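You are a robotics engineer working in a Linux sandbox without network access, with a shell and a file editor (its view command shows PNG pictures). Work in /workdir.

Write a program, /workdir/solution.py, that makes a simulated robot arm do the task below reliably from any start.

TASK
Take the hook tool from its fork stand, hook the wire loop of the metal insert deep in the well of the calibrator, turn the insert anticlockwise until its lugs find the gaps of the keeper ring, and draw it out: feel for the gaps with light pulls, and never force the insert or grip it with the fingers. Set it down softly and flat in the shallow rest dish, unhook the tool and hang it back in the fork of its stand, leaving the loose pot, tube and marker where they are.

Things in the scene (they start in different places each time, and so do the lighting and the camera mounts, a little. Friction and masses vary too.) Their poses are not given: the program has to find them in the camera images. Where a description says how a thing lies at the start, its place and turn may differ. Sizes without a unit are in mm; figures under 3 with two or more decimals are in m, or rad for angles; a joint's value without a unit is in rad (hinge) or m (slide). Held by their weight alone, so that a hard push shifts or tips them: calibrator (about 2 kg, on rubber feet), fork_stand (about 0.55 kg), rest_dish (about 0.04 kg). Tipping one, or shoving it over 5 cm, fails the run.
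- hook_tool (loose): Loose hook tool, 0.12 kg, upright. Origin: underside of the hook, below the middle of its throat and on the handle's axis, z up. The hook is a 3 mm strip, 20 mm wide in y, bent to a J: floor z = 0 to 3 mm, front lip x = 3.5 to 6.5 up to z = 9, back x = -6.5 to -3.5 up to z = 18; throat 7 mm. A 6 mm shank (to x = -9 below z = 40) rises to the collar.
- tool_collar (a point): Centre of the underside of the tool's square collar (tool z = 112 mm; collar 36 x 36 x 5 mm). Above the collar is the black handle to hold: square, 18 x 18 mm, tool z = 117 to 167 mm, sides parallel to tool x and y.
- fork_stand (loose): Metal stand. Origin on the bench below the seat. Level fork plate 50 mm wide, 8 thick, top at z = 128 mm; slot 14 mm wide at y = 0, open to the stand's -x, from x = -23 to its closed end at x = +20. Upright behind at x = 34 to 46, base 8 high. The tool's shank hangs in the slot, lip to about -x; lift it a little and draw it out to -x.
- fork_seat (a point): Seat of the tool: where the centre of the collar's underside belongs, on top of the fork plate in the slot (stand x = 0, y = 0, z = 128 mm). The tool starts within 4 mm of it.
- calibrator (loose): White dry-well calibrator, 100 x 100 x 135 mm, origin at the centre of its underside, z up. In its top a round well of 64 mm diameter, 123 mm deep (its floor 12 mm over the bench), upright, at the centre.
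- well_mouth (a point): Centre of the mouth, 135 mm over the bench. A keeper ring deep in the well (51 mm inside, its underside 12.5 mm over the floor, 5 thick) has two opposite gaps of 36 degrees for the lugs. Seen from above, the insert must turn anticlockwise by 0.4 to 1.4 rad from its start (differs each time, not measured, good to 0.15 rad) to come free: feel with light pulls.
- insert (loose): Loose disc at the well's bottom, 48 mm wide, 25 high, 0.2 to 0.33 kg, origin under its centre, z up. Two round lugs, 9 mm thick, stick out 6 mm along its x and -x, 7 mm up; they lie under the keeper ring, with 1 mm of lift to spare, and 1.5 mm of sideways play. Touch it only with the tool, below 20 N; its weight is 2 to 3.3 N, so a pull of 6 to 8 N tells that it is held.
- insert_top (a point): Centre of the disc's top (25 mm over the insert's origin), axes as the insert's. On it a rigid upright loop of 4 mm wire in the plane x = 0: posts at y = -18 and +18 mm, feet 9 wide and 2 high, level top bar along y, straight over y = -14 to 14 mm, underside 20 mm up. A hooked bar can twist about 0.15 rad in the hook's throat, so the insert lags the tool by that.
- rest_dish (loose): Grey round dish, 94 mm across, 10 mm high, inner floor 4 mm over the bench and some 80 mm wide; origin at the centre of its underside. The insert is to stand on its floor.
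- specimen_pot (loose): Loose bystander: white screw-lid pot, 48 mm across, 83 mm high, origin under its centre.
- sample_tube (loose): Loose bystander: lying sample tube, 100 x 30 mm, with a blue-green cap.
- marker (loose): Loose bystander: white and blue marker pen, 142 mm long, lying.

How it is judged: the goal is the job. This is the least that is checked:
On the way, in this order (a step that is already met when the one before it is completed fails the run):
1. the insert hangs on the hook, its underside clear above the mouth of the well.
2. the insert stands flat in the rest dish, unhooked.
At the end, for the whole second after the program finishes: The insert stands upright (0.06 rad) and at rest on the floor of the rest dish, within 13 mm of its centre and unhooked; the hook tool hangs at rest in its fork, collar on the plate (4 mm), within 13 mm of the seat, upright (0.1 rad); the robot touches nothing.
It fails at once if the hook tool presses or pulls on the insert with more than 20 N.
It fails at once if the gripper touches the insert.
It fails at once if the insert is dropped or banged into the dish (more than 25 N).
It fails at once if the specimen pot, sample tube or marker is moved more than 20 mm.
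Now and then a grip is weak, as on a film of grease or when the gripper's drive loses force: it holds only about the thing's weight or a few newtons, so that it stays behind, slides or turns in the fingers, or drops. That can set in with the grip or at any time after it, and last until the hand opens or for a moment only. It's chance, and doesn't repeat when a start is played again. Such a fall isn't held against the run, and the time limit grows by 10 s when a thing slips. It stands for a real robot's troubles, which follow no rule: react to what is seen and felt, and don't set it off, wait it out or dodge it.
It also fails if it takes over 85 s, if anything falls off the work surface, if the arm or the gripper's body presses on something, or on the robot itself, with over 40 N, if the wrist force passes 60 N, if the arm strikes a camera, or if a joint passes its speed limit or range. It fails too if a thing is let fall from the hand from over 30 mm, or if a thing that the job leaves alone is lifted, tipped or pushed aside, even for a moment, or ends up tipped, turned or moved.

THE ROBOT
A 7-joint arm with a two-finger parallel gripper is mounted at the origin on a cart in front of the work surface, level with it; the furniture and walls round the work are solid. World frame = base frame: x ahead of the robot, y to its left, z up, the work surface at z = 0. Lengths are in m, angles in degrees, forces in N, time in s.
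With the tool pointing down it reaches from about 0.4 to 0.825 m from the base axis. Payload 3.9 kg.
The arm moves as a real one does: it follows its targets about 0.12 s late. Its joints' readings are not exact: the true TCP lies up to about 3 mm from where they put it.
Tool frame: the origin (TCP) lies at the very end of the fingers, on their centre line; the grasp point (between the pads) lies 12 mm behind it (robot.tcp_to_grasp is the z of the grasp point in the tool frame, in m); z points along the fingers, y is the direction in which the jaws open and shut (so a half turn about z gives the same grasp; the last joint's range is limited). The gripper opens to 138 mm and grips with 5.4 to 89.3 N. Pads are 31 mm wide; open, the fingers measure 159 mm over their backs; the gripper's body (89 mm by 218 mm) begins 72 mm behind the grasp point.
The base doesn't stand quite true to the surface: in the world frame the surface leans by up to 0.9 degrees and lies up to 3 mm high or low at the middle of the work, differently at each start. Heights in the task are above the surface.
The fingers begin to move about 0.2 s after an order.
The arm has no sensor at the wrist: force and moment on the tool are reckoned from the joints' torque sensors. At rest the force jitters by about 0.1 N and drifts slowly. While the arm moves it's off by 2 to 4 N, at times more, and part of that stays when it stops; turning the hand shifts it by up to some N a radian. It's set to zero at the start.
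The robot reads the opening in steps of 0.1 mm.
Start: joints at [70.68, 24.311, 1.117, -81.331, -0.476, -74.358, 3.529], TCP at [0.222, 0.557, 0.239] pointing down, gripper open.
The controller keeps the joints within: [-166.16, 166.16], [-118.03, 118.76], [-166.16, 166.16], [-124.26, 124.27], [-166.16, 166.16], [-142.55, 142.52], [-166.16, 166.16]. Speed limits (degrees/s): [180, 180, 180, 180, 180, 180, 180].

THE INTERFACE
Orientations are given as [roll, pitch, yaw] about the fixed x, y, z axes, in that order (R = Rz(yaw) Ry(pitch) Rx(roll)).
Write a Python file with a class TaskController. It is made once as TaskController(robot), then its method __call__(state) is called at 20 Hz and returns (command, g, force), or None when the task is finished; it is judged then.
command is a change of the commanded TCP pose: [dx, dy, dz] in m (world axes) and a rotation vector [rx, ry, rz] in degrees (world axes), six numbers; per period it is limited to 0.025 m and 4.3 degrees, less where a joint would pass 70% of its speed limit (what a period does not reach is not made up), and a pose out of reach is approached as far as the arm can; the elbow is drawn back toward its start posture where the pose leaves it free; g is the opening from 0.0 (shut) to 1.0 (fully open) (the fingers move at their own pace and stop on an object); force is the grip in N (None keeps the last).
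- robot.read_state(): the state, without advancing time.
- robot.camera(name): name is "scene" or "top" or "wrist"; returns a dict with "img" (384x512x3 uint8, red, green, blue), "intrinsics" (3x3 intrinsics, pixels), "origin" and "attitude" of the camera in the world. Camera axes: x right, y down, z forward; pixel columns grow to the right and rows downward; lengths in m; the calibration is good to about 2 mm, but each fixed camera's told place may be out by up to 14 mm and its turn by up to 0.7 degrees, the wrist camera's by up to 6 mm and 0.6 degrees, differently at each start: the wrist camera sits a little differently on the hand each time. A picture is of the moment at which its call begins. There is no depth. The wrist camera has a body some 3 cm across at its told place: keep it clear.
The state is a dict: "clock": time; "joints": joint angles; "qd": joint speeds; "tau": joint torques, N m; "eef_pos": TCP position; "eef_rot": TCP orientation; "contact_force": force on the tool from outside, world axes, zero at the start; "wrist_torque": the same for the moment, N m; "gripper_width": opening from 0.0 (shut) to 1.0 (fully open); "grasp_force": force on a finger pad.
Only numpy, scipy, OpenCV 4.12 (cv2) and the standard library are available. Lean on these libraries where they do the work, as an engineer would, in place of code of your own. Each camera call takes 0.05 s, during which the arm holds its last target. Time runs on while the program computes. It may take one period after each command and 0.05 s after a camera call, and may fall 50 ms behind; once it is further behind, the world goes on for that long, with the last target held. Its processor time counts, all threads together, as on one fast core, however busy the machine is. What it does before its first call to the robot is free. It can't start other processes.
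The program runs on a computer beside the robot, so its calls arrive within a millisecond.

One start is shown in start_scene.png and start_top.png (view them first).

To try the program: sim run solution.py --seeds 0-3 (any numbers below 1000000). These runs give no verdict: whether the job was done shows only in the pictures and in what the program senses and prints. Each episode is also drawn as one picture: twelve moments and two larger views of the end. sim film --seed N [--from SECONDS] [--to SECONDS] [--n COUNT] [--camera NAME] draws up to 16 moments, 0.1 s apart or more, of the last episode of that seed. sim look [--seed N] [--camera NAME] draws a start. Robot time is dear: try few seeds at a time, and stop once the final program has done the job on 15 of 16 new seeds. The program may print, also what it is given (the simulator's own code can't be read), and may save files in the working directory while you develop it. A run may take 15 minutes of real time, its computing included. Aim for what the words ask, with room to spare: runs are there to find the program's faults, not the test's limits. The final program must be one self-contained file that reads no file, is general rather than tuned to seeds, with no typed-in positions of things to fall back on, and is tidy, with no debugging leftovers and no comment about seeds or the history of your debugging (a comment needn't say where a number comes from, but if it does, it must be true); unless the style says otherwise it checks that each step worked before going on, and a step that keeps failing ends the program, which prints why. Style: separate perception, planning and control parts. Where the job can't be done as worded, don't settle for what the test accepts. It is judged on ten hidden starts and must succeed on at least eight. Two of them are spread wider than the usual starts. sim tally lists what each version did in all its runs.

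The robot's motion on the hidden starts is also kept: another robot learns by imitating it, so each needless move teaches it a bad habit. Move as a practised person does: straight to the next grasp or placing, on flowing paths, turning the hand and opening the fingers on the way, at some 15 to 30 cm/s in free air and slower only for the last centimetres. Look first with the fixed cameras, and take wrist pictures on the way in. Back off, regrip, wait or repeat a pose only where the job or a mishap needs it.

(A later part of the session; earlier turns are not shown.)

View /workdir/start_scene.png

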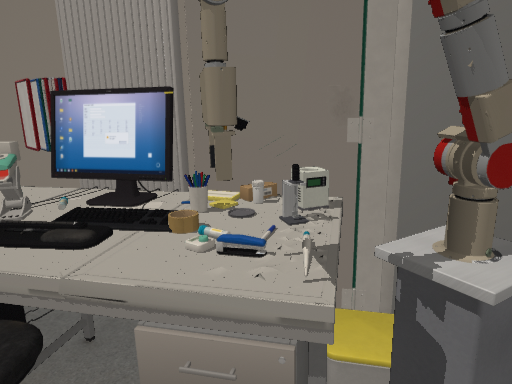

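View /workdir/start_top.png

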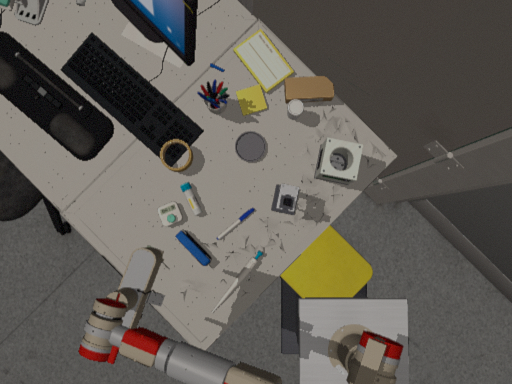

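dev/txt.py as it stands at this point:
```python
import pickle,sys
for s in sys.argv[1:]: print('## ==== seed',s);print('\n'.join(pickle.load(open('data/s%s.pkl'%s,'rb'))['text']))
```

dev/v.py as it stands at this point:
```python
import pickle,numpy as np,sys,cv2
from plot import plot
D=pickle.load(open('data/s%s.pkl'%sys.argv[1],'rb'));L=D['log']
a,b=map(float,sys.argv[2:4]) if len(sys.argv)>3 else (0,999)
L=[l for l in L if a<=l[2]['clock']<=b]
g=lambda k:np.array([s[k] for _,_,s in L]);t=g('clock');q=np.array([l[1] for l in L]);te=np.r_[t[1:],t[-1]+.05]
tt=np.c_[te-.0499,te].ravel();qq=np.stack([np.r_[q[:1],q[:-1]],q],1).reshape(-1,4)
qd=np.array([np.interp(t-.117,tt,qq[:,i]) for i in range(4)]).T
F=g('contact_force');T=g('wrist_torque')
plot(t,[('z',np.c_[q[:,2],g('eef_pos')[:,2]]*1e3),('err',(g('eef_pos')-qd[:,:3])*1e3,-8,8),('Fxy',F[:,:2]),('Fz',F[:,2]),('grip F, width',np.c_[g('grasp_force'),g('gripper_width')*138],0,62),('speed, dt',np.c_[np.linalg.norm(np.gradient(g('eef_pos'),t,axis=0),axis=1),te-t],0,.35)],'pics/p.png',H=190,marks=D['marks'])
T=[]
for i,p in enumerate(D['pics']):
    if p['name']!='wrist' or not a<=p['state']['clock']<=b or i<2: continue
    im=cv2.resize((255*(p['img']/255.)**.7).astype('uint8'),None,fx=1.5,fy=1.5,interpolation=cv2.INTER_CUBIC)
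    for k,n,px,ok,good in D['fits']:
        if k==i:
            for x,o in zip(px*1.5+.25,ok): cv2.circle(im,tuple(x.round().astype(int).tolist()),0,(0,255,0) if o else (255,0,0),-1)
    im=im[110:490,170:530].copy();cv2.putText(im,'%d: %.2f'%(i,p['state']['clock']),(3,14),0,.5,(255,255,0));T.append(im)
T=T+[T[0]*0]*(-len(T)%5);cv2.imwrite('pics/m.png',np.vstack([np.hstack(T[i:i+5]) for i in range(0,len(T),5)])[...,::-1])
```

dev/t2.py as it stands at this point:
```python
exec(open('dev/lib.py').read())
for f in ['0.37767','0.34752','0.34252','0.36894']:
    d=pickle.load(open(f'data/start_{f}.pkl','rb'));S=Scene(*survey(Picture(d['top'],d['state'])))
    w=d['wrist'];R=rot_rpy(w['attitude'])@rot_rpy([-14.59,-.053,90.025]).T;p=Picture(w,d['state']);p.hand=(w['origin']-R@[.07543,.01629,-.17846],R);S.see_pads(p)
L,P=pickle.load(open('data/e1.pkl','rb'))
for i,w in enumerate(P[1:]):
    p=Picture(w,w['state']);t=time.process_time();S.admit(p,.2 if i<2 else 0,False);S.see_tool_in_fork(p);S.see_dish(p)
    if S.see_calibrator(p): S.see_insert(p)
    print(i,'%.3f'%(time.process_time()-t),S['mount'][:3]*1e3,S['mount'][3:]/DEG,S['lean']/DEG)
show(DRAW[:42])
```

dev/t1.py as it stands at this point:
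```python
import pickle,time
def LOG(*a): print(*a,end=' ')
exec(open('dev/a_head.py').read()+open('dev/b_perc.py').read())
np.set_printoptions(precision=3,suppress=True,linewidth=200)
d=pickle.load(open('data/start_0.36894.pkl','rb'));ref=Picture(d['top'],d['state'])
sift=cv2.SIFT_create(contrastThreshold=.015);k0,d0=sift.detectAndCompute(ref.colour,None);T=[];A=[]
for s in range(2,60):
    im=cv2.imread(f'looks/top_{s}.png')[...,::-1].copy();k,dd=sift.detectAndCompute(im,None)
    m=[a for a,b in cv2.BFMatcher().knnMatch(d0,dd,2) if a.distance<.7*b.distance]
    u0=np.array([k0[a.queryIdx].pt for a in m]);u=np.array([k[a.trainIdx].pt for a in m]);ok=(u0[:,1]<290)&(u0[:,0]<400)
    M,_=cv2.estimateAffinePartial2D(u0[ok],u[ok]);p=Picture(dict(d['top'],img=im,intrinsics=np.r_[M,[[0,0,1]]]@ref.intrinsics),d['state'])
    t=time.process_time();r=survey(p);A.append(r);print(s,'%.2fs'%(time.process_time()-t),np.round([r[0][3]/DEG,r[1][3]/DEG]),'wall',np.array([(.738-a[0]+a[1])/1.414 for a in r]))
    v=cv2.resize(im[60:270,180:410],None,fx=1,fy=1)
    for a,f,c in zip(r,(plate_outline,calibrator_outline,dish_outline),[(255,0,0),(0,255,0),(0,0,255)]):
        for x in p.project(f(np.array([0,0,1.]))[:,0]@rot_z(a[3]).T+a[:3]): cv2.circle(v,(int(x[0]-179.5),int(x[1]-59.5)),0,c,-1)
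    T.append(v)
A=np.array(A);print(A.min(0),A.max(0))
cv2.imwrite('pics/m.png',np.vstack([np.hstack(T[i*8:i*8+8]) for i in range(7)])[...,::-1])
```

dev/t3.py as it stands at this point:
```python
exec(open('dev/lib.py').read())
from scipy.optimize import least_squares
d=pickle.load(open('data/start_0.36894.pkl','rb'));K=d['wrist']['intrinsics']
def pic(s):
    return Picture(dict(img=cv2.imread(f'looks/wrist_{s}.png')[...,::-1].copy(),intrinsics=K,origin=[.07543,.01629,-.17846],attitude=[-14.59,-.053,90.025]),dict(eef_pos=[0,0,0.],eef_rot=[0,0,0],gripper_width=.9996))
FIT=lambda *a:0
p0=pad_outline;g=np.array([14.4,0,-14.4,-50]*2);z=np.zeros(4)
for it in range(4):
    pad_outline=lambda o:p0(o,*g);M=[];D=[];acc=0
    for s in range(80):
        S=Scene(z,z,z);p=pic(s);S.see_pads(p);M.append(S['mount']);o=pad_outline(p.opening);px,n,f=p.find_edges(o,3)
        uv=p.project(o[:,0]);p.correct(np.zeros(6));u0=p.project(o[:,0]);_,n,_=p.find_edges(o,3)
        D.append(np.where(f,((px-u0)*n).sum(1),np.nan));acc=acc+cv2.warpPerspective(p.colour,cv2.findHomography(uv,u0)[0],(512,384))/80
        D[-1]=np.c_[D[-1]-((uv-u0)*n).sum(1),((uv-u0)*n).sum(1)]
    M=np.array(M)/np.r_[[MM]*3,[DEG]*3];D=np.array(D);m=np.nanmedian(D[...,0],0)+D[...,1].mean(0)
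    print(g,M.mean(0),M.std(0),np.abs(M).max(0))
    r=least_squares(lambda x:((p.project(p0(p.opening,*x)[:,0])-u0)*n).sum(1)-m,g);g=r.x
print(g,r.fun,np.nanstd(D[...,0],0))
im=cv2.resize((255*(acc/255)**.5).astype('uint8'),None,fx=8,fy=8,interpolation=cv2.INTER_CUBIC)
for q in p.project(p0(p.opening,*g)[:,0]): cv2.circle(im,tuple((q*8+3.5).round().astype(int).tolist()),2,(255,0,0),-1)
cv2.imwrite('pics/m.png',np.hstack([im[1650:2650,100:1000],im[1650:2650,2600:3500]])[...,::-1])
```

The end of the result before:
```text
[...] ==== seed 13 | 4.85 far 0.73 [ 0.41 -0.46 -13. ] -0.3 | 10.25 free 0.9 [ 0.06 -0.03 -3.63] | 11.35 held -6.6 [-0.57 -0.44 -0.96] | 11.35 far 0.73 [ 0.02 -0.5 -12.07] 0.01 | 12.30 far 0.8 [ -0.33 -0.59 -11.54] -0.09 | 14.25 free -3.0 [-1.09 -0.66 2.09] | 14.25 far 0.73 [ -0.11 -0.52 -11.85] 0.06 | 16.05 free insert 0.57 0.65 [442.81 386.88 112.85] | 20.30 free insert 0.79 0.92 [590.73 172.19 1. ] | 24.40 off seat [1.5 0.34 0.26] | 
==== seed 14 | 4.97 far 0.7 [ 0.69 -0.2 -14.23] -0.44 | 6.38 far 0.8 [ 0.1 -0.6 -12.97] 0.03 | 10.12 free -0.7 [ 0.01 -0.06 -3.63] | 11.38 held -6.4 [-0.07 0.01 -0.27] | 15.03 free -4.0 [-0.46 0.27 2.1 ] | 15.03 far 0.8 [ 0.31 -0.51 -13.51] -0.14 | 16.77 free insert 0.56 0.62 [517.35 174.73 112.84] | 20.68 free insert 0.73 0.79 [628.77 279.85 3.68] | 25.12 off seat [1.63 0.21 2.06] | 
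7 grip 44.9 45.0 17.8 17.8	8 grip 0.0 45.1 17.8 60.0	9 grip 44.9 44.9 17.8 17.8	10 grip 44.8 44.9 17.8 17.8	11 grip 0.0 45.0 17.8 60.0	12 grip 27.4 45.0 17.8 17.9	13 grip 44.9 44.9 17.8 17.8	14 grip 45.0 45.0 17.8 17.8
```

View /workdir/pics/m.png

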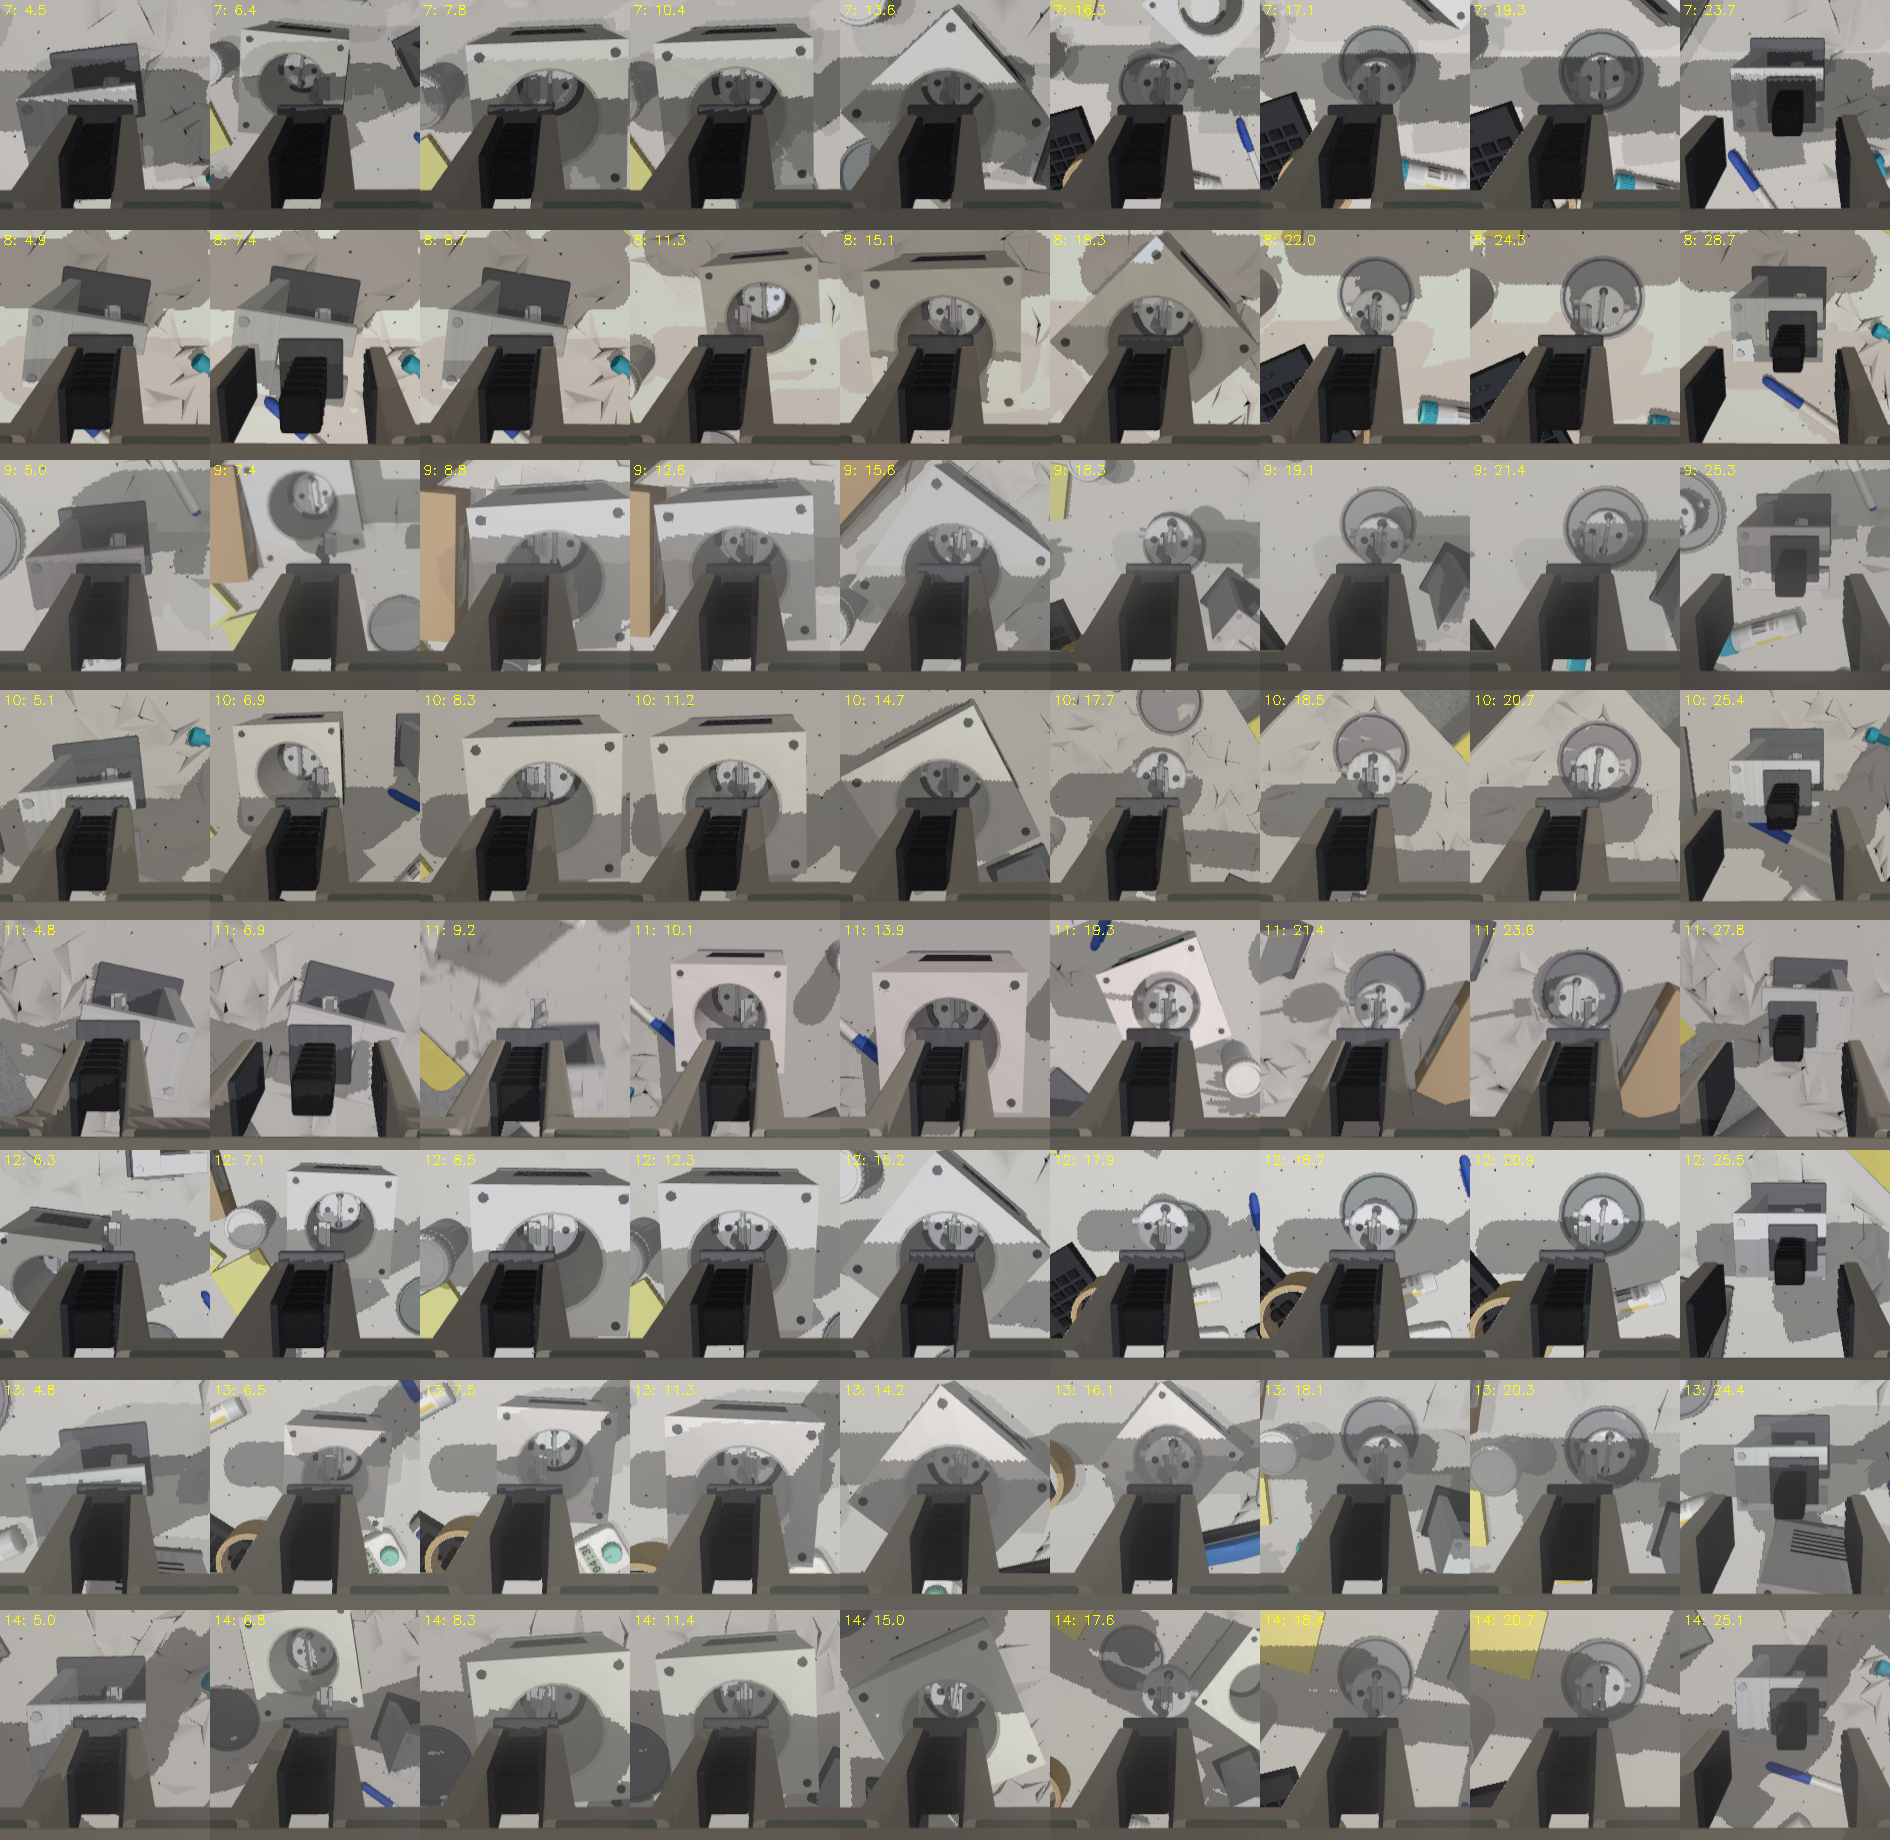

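```bash
cd /workdir; export OMP_NUM_THREADS=1; for s in $(seq 3 14); do cp data/s$s.pkl old/b$s.pkl; done; python3 dev/txt.py 11 | grep -A6 '^4.73' | head -20; python3 -c "
import pickle,cv2,numpy as np
T=[]
for f,ts in (('b11',(3.9,4.73,4.83,7.9)),('a4',(4.8,6,7.3,16.2))):
  P=pickle.load(open('old/%s.pkl'%f,'rb'))['pics']
  T.append(np.hstack([cv2.resize((255*(min(P,key=lambda p:abs(p['state']['clock']-t))['img'][170:330,175:285]/255)**.6).astype('uint8'),None,fx=4,fy=4,interpolation=2) for t in ts]))
cv2.imwrite('pics/m.png',np.vstack(T)[...,::-1])
for f in ('b8','b12'):
  print([(round(s['clock'],2),round(s['grasp_force'],1)) for _,_,s in pickle.load(open('old/%s.pkl'%f,'rb'))['log'] if 0<s['grasp_force']<43])
"
```

View /workdir/pics/m.png

```text
4.73 grip 0.34 [ -1.61  -0.44 -11.29] 0.2
4.73   far 0.68 [ 0.38 -0.21  0.47] 4.76
4.73 ## SETBACK the tool has moved in the fingers
4.83 grip 0.68 [ 0.36 -0.34  0.46] 4.76
4.83   far 0.82 [  5.59  -0.53 -11.98] -0.52
4.83 ## hang_tool
6.28 ## regrip_in_fork
6.43   fit tool True 58 0.74 [491.99 123.36  11.99] [19.75] [0.13] [0. 0.]
6.43   fit stand False 29 0.21 [492.37 121.51  -4.01] [7.17] [0.13] [-0.03 -0.01]
[(4.53, 41.6), (5.22, 12.2), (8.32, 41.0)]
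[(4.33, 42.4), (4.53, 34.9), (4.58, 28.2), (4.62, 27.5), (4.67, 27.4), (4.72, 27.4), (4.83, 27.4), (4.88, 27.4), (4.92, 27.4), (4.97, 27.4), (5.03, 27.4), (5.08, 27.4), (5.12, 27.4), (5.17, 27.4), (5.22, 27.4), (5.28, 27.4), (5.33, 27.4), (5.38, 27.4), (5.42, 27.4), (5.47, 27.4), (5.53, 27.4), (5.58, 27.4), (5.62, 27.4), (5.67, 27.4), (5.72, 27.4), (5.78, 27.4), (5.83, 27.4), (5.88, 27.4), (5.92, 27.4), (5.97, 27.4), (6.03, 27.4), (6.08, 27.4), (6.12, 27.4), (6.17, 27.4), (6.22, 27.4), (6.28, 27.4), (6.33, 27.4), (6.42, 27.4), (6.47, 27.4), (6.53, 27.4), (6.58, 27.4), (6.67, 27.4), (6.72, 27.4), (6.78, 27.4), (6.83, 27.4), (6.88, 27.4), (6.92, 27.4), (6.97, 27.4), (7.03, 27.4), (7.08, 27.4), (7.17, 27.4), (7.22, 27.4), (7.28, 27.4), (7.33, 27.4), (7.38, 27.4), (7.42, 27.4), (7.47, 27.4), (7.53, 27.4), (7.58, 27.4), (7.62, 27.4), (7.72, 27.4), (7.78, 27.4), (7.83, 27.4), (7.88, 27.4), (7.92, 27.4), (7.97, 27.4), (8.03, 27.4), (8.07, 27.4), (8.12, 27.4), (8.18, 27.4), (8.22, 27.4), (8.28, 27.4), (8.32, 27.4), (8.38, 27.4), (8.43, 27.4), (8.47, 27.4), (8.53, 27.4), (8.62, 27.4), (8.68, 27.4), (8.72, 27.4), (8.78, 27.4), (8.82, 27.4), (8.88, 27.4), (8.93, 27.4), (8.97, 27.4), (9.03, 27.4), (9.07, 27.4), (9.12, 27.4), (9.18, 27.4), (9.22, 27.4), (9.28, 27.4), (9.32, 27.4), (9.38, 27.4), (9.43, 27.4), (9.47, 27.4), (9.53, 27.4), (9.57, 27.4), (9.62, 27.4), (9.68, 27.4), (9.72, 27.4), (9.78, 27.4), (9.82, 27.4), (9.88, 27.4), (9.93, 27.4), (9.97, 27.4), (10.03, 27.4), (10.07, 27.4), (10.12, 27.4), (10.18, 27.4), (10.22, 27.4), (10.28, 27.4), (10.32, 27.4), (10.38, 27.4), (10.43, 27.4), (10.47, 27.4), (10.53, 27.4), (10.57, 27.4), (10.62, 27.4), (10.68, 27.4), (10.72, 27.4), (10.78, 27.4), (10.82, 27.4), (10.88, 27.4), (10.93, 27.4), (10.97, 27.4), (11.03, 27.4), (11.07, 27.4), (11.12, 27.4), (11.18, 27.4), (11.22, 27.4), (11.28, 27.4), (11.32, 27.4), (11.38, 27.4), (11.43, 27.4)]
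```

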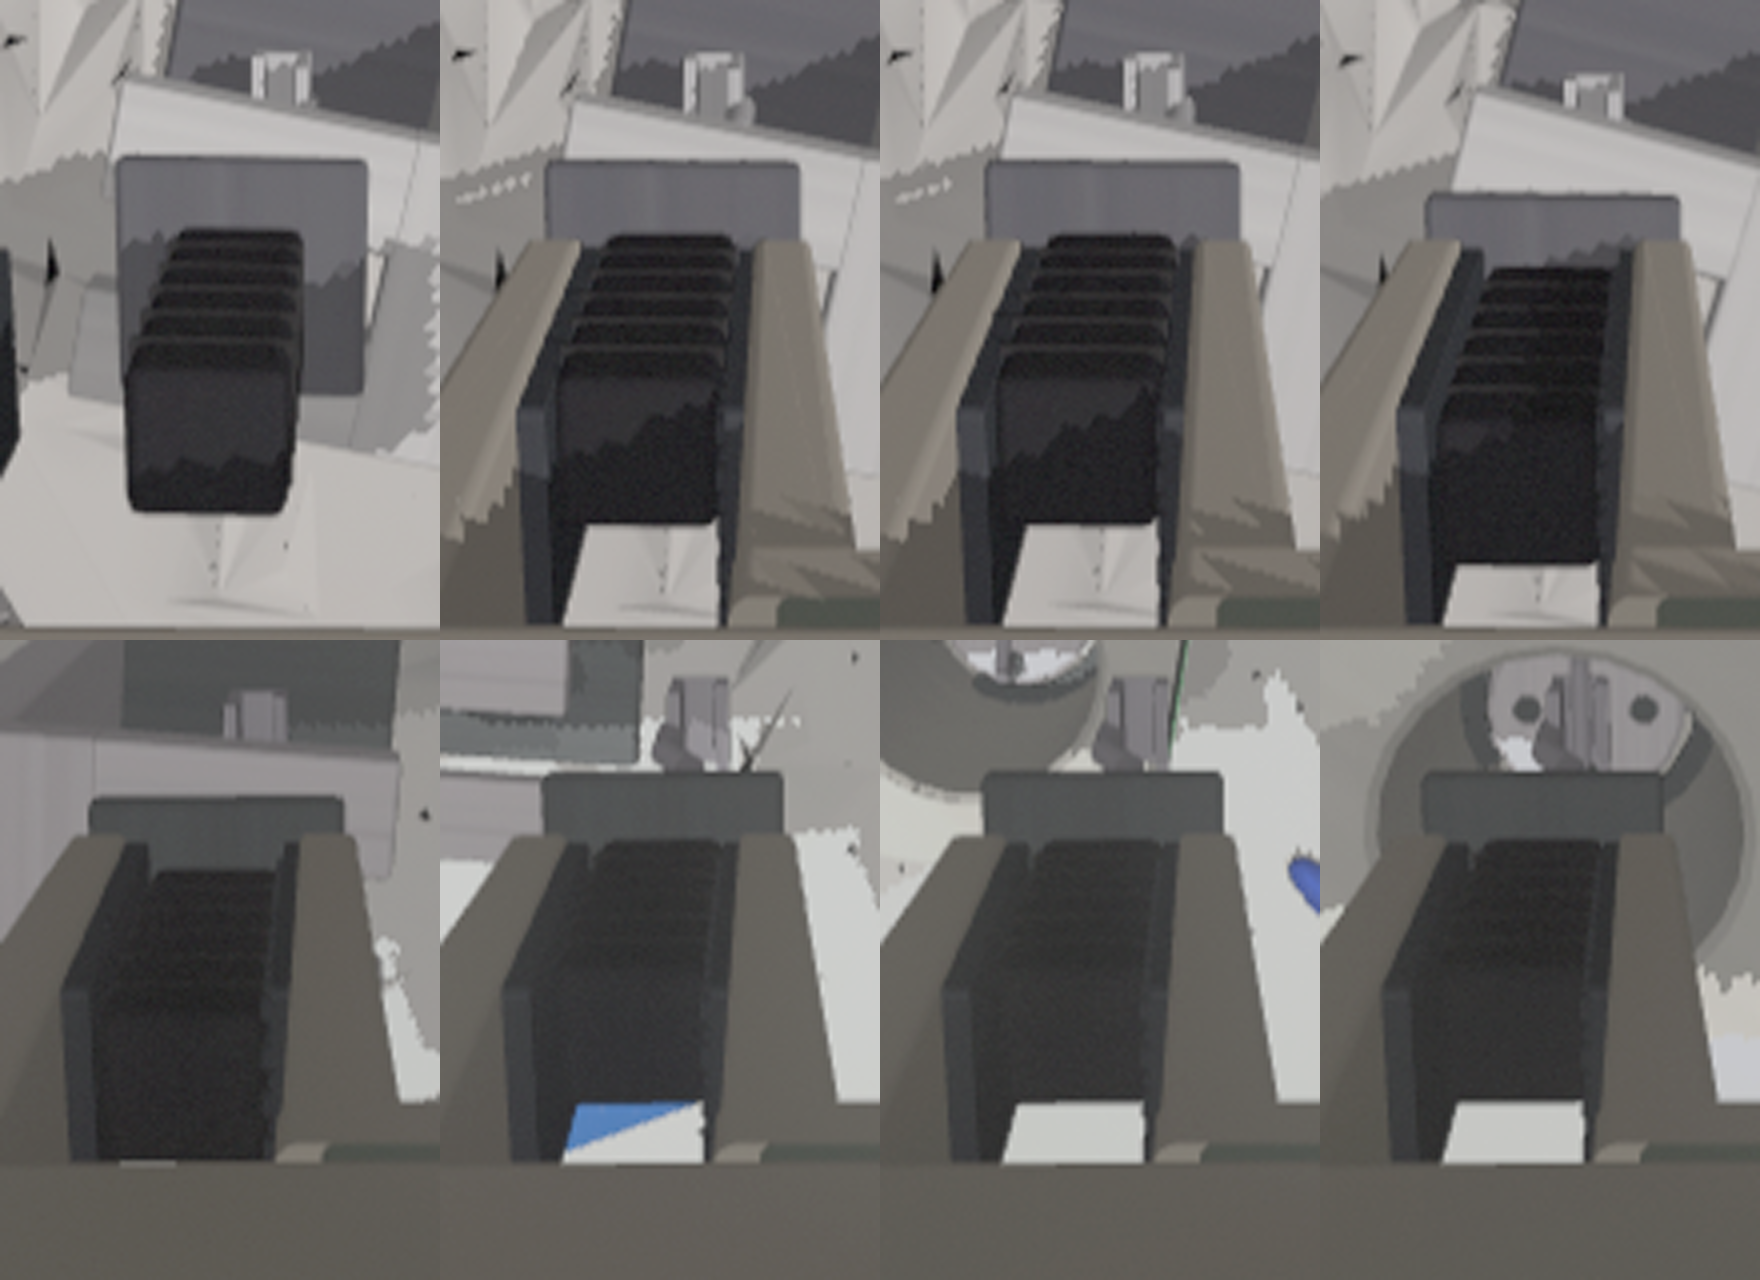

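```bash
cd /workdir; python3 dev/txt.py 11 | sed -n '5,45p'; python3 dev/v.py 11 1 8;python3 dev/txt.py 12 | grep grip
```

View /workdir/pics/p.png

View /workdir/pics/m.png

```text
0.00   fit mount True 96 0.97 [-1.44 -3.76 -3.3 ] [ 0.   -0.36 -0.04] [0.09] [ 0. -0.]
0.00 ## take_tool
2.63 acquire stand 0.53
2.63   fit tool True 35 0.86 [492.94 118.35  15.72] [19.18] [0.1] [-0. -0.]
2.63   fit stand False 27 0.33 [492.06 120.87  -0.19] [4.66] [0.08] [-0. -0.]
2.73 acquire dish 0.85
2.73   fit dish False 96 0.26 [653.79 138.33   0.12] [0.] [0.09] [0. 0.]
3.23   fit tool True 60 0.48 [493.52 116.32  13.29] [18.79] [0.03] [0.04 0.  ]
3.23   fit stand True 36 0.58 [492.62 122.21  -2.88] [7.25] [0.04] [0.04 0.  ]
3.23 ## grip_tool
3.88   fit tool True 58 0.48 [493.39 115.03  12.49] [18.85] [0.04] [ 0.02 -0.  ]
3.88   fit stand True 29 0.72 [492.4  121.15  -3.71] [7.13] [0.07] [ 0.02 -0.  ]
4.73 grip 0.34 [ -1.61  -0.44 -11.29] 0.2
4.73   far 0.68 [ 0.38 -0.21  0.47] 4.76
4.73 ## SETBACK the tool has moved in the fingers
4.83 grip 0.68 [ 0.36 -0.34  0.46] 4.76
4.83   far 0.82 [  5.59  -0.53 -11.98] -0.52
4.83 ## hang_tool
6.28 ## regrip_in_fork
6.43   fit tool True 58 0.74 [491.99 123.36  11.99] [19.75] [0.13] [0. 0.]
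6.43   fit stand False 29 0.21 [492.37 121.51  -4.01] [7.17] [0.13] [-0.03 -0.01]
6.43 ## grip_tool
6.93   fit tool True 58 0.79 [491.95 123.21  11.67] [19.52] [0.08] [ 0.   -0.01]
6.93   fit stand False 27 0.26 [492.39 121.76  -4.26] [7.2] [0.07] [-0.01 -0.01]
7.78 grip 0.93 [ -0.03  -0.38 -10.75] -0.23
7.78 ## leave_fork
8.48 ## reach_well
9.23 grip 0.75 [ -0.01  -0.41 -10.78] -0.34
9.23   far 0.84 [  0.66  -0.14 -12.35] -1.21
9.23 acquire well 0.62
9.23   fit well True 36 0.81 [471.3  359.08  -3.  ] [-19.77] [-0.15] [-0. -0.]
9.23 votes -18 0.86 0.24
9.23   fit insert True 48 0.90 [472.5  359.12   8.95] [-18.93] [-0.09] [-0.   -0.01]
9.33 acquire dish 0.86
9.33   fit dish False 96 0.28 [651.66 140.35  -2.81] [0.] [-0.1] [-0.   -0.01]
9.58 grip 0.98 [ -0.06  -0.45 -10.77] -0.35
9.58   fit well True 48 0.71 [470.85 358.74  -3.52] [-19.75] [-0.1] [0.01 0.01]
9.58 votes -18 1.76 0.53
9.58   fit insert True 48 0.85 [471.97 358.85   8.46] [-19.38] [-0.06] [0.02 0.02]
9.58 ## enter_well
10.13 grip 0.89 [ -0.02  -0.42 -10.82] -0.27
3.23 ## grip_tool
4.72 grip 0.8 [  0.36  -0.55 -12.59] 0.39
6.33 grip 0.82 [  0.45  -0.55 -12.59] 0.46
6.58 grip 0.86 [  0.43  -0.77 -12.67] 0.31
7.08 grip 0.98 [  0.49  -0.56 -12.62] 0.47
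7.62 grip 0.98 [  0.46  -0.53 -12.58] 0.47
8.53 grip 0.93 [  0.48  -0.49 -12.63] 0.4
12.28 grip 0.95 [  1.21  -0.57 -12.14] -0.07
13.28 grip 0.77 [  1.03  -0.44 -12.33] 0.36
15.22 grip 0.98 [  1.14  -0.39 -12.09] 0.04
16.93 grip 1.0 [  1.14  -0.48 -12.12] 0.06
17.88 grip 0.98 [  1.13  -0.41 -12.12] 0.0
18.68 grip 1.0 [  1.15  -0.48 -12.15] -0.0
19.82 grip 0.91 [  1.13  -0.45 -12.15] 0.07
20.93 grip 0.95 [  1.12  -0.38 -12.1 ] 0.06
22.73 grip 1.0 [  1.02  -0.48 -12.32] 0.26
```

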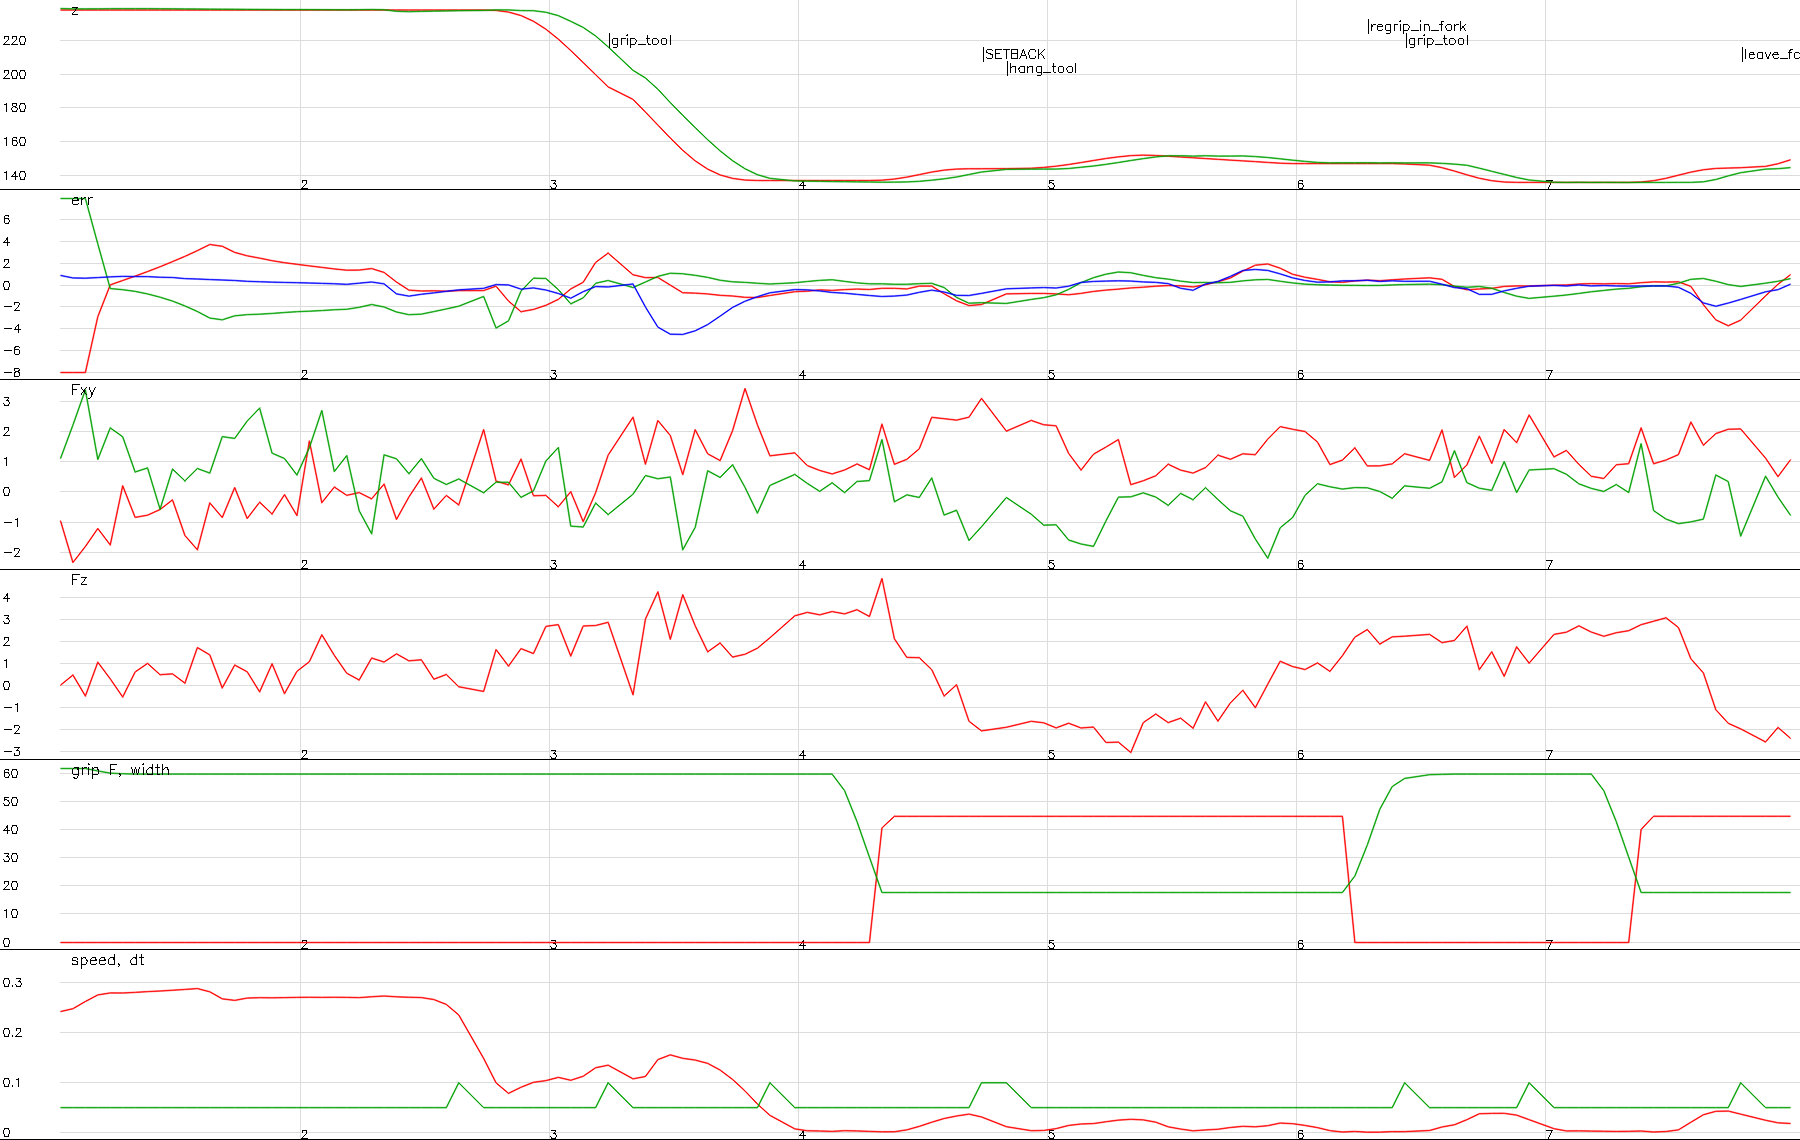

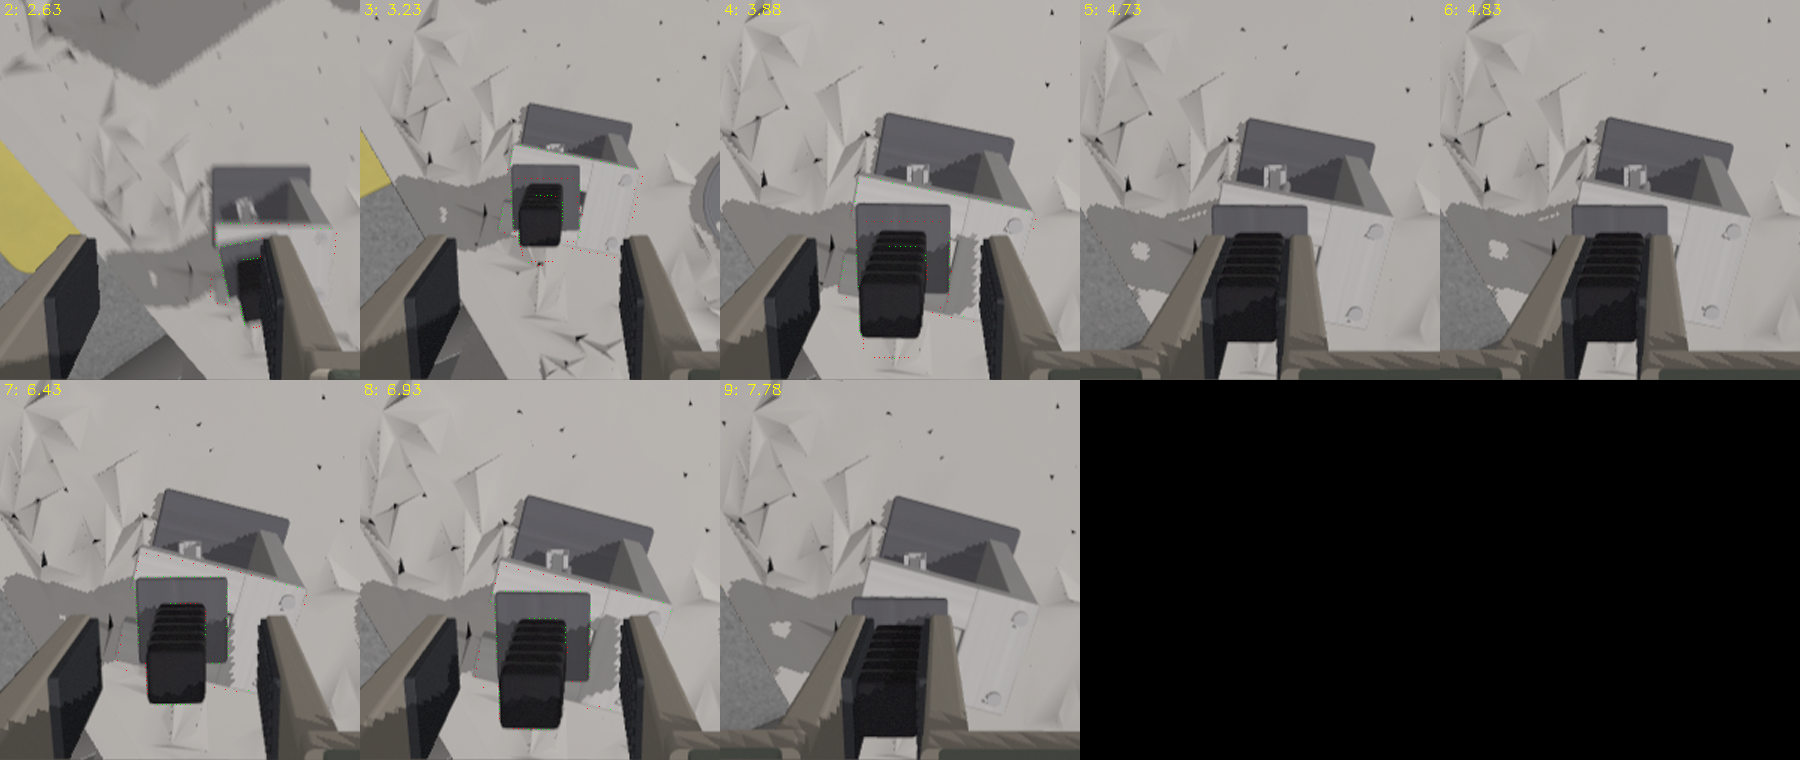

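```bash
cd /workdir; export OMP_NUM_THREADS=1; cat > dev/t7.py <<'E'
exec(open('dev/lib.py').read())
from scipy.optimize import least_squares
d=pickle.load(open('data/start_0.36894.pkl','rb'));K=d['wrist']['intrinsics'];FIT=lambda *a:0;z=np.zeros(4);R=[]
for s in range(80):
    p=Picture(dict(img=cv2.imread(f'looks/wrist_{s}.png')[...,::-1].copy(),intrinsics=K,origin=[.07543,.01629,-.17846],attitude=[-14.59,-.053,90.025]),dict(eef_pos=[0,0,0.],eef_rot=[0,0,0],gripper_width=.9996))
    S=Scene(z,z,z,z);assert S.see_pads(p)>.7;g=np.median(np.diff(p.grey[285:360,170:330],axis=0),1);R.append((p,g.argmin()+285.5))
r=least_squares(lambda x:[p.project(np.array([x[0],10,x[1]])*MM)[1]-v for p,v in R],[15,-90],loss='soft_l1');print(r.x,np.percentile(np.abs(r.fun),[50,90,100]),np.percentile([v for _,v in R],[0,10,50,100]))
print(np.percentile([v-p.project(np.array([-9,0,-41.2])*MM)[1] for p,v in R],[0,10,25,50]))
E
python3 dev/t7.py; python3 dev/txt.py $(seq 3 14) | grep -e '====' -e 'fit dish' | sed 's/\[0.*//; s/\[-0.*//; s/  */ /g; s/fit dish//' | awk '/====/{printf "\n"} {printf "%s|", $0}'
```

```text
[  24.76 -100.86] [ 0.59  1.36 41.88] [286.5 297.5 318.  338.5]
[-25.99   2.6    6.13  10.92]

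## ==== seed 3|2.92  True 96 0.89 [587.54 272.82 -4.62] |6.67  True 77 0.73 [587.63 273.52 -2.41] |17.07  True 55 0.65 [587.82 274.66 -2.02] |17.88  True 67 0.73 [587.79 274.58 -2.52] |
## ==== seed 4|17.41  True 96 0.85 [648.23 89.65 1.8 ] |18.21  True 66 0.91 [648.61 89.57 0.98] |
## ==== seed 5|6.78  True 96 0.48 [596.19 102.55 -7.97] |18.78  False 68 0.31 [595.47 103.46 -3.29] |
## ==== seed 6|2.59  True 71 0.48 [564.37 317.03 -0.91] |3.04  True 96 0.47 [564.02 317.25 -0.83] |18.14  True 68 0.43 [563.73 319.05 0.44] |
## ==== seed 7|2.53  True 96 0.47 [577.67 359.12 -2.26] |17.08  True 66 0.91 [578.46 359.91 0.65] |
## ==== seed 8|2.92  False 65 0.31 [588.99 341.54 -4.58] |22.02  True 67 0.97 [591.97 346.43 -3.31] |
## ==== seed 9|2.92  False 96 0.30 [533.63 278.56 -3.18] |19.12  True 69 0.83 [538.24 281.44 -2.06] |
## ==== seed 10|17.68  True 96 0.82 [551.66 -11.99 -2.54] |18.48  True 67 0.88 [551.38 -12.04 -3.06] |
## ==== seed 11|2.73  False 96 0.26 [653.79 138.33 0.12] |9.33  False 96 0.28 [651.66 140.35 -2.81] |21.38  True 67 0.37 [650.71 138.25 -3.46] |
## ==== seed 12|18.68  True 67 0.94 [504.6 377.01 0.48] |
## ==== seed 13|6.40  True 96 0.89 [589.89 172.85 -2.38] |6.60  True 58 0.81 [590.12 172.84 -2.59] |17.25  True 96 0.90 [591.51 173. -2.6 ] |18.05  True 66 0.83 [591.73 173.19 -3. ] |
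## ==== seed 14|6.47  True 96 0.57 [627.42 276.27 -0.09] |17.62  True 74 0.53 [628.51 278.87 -0.18] |18.43  True 68 0.79 [628.77 278.85 -0.32] |
```

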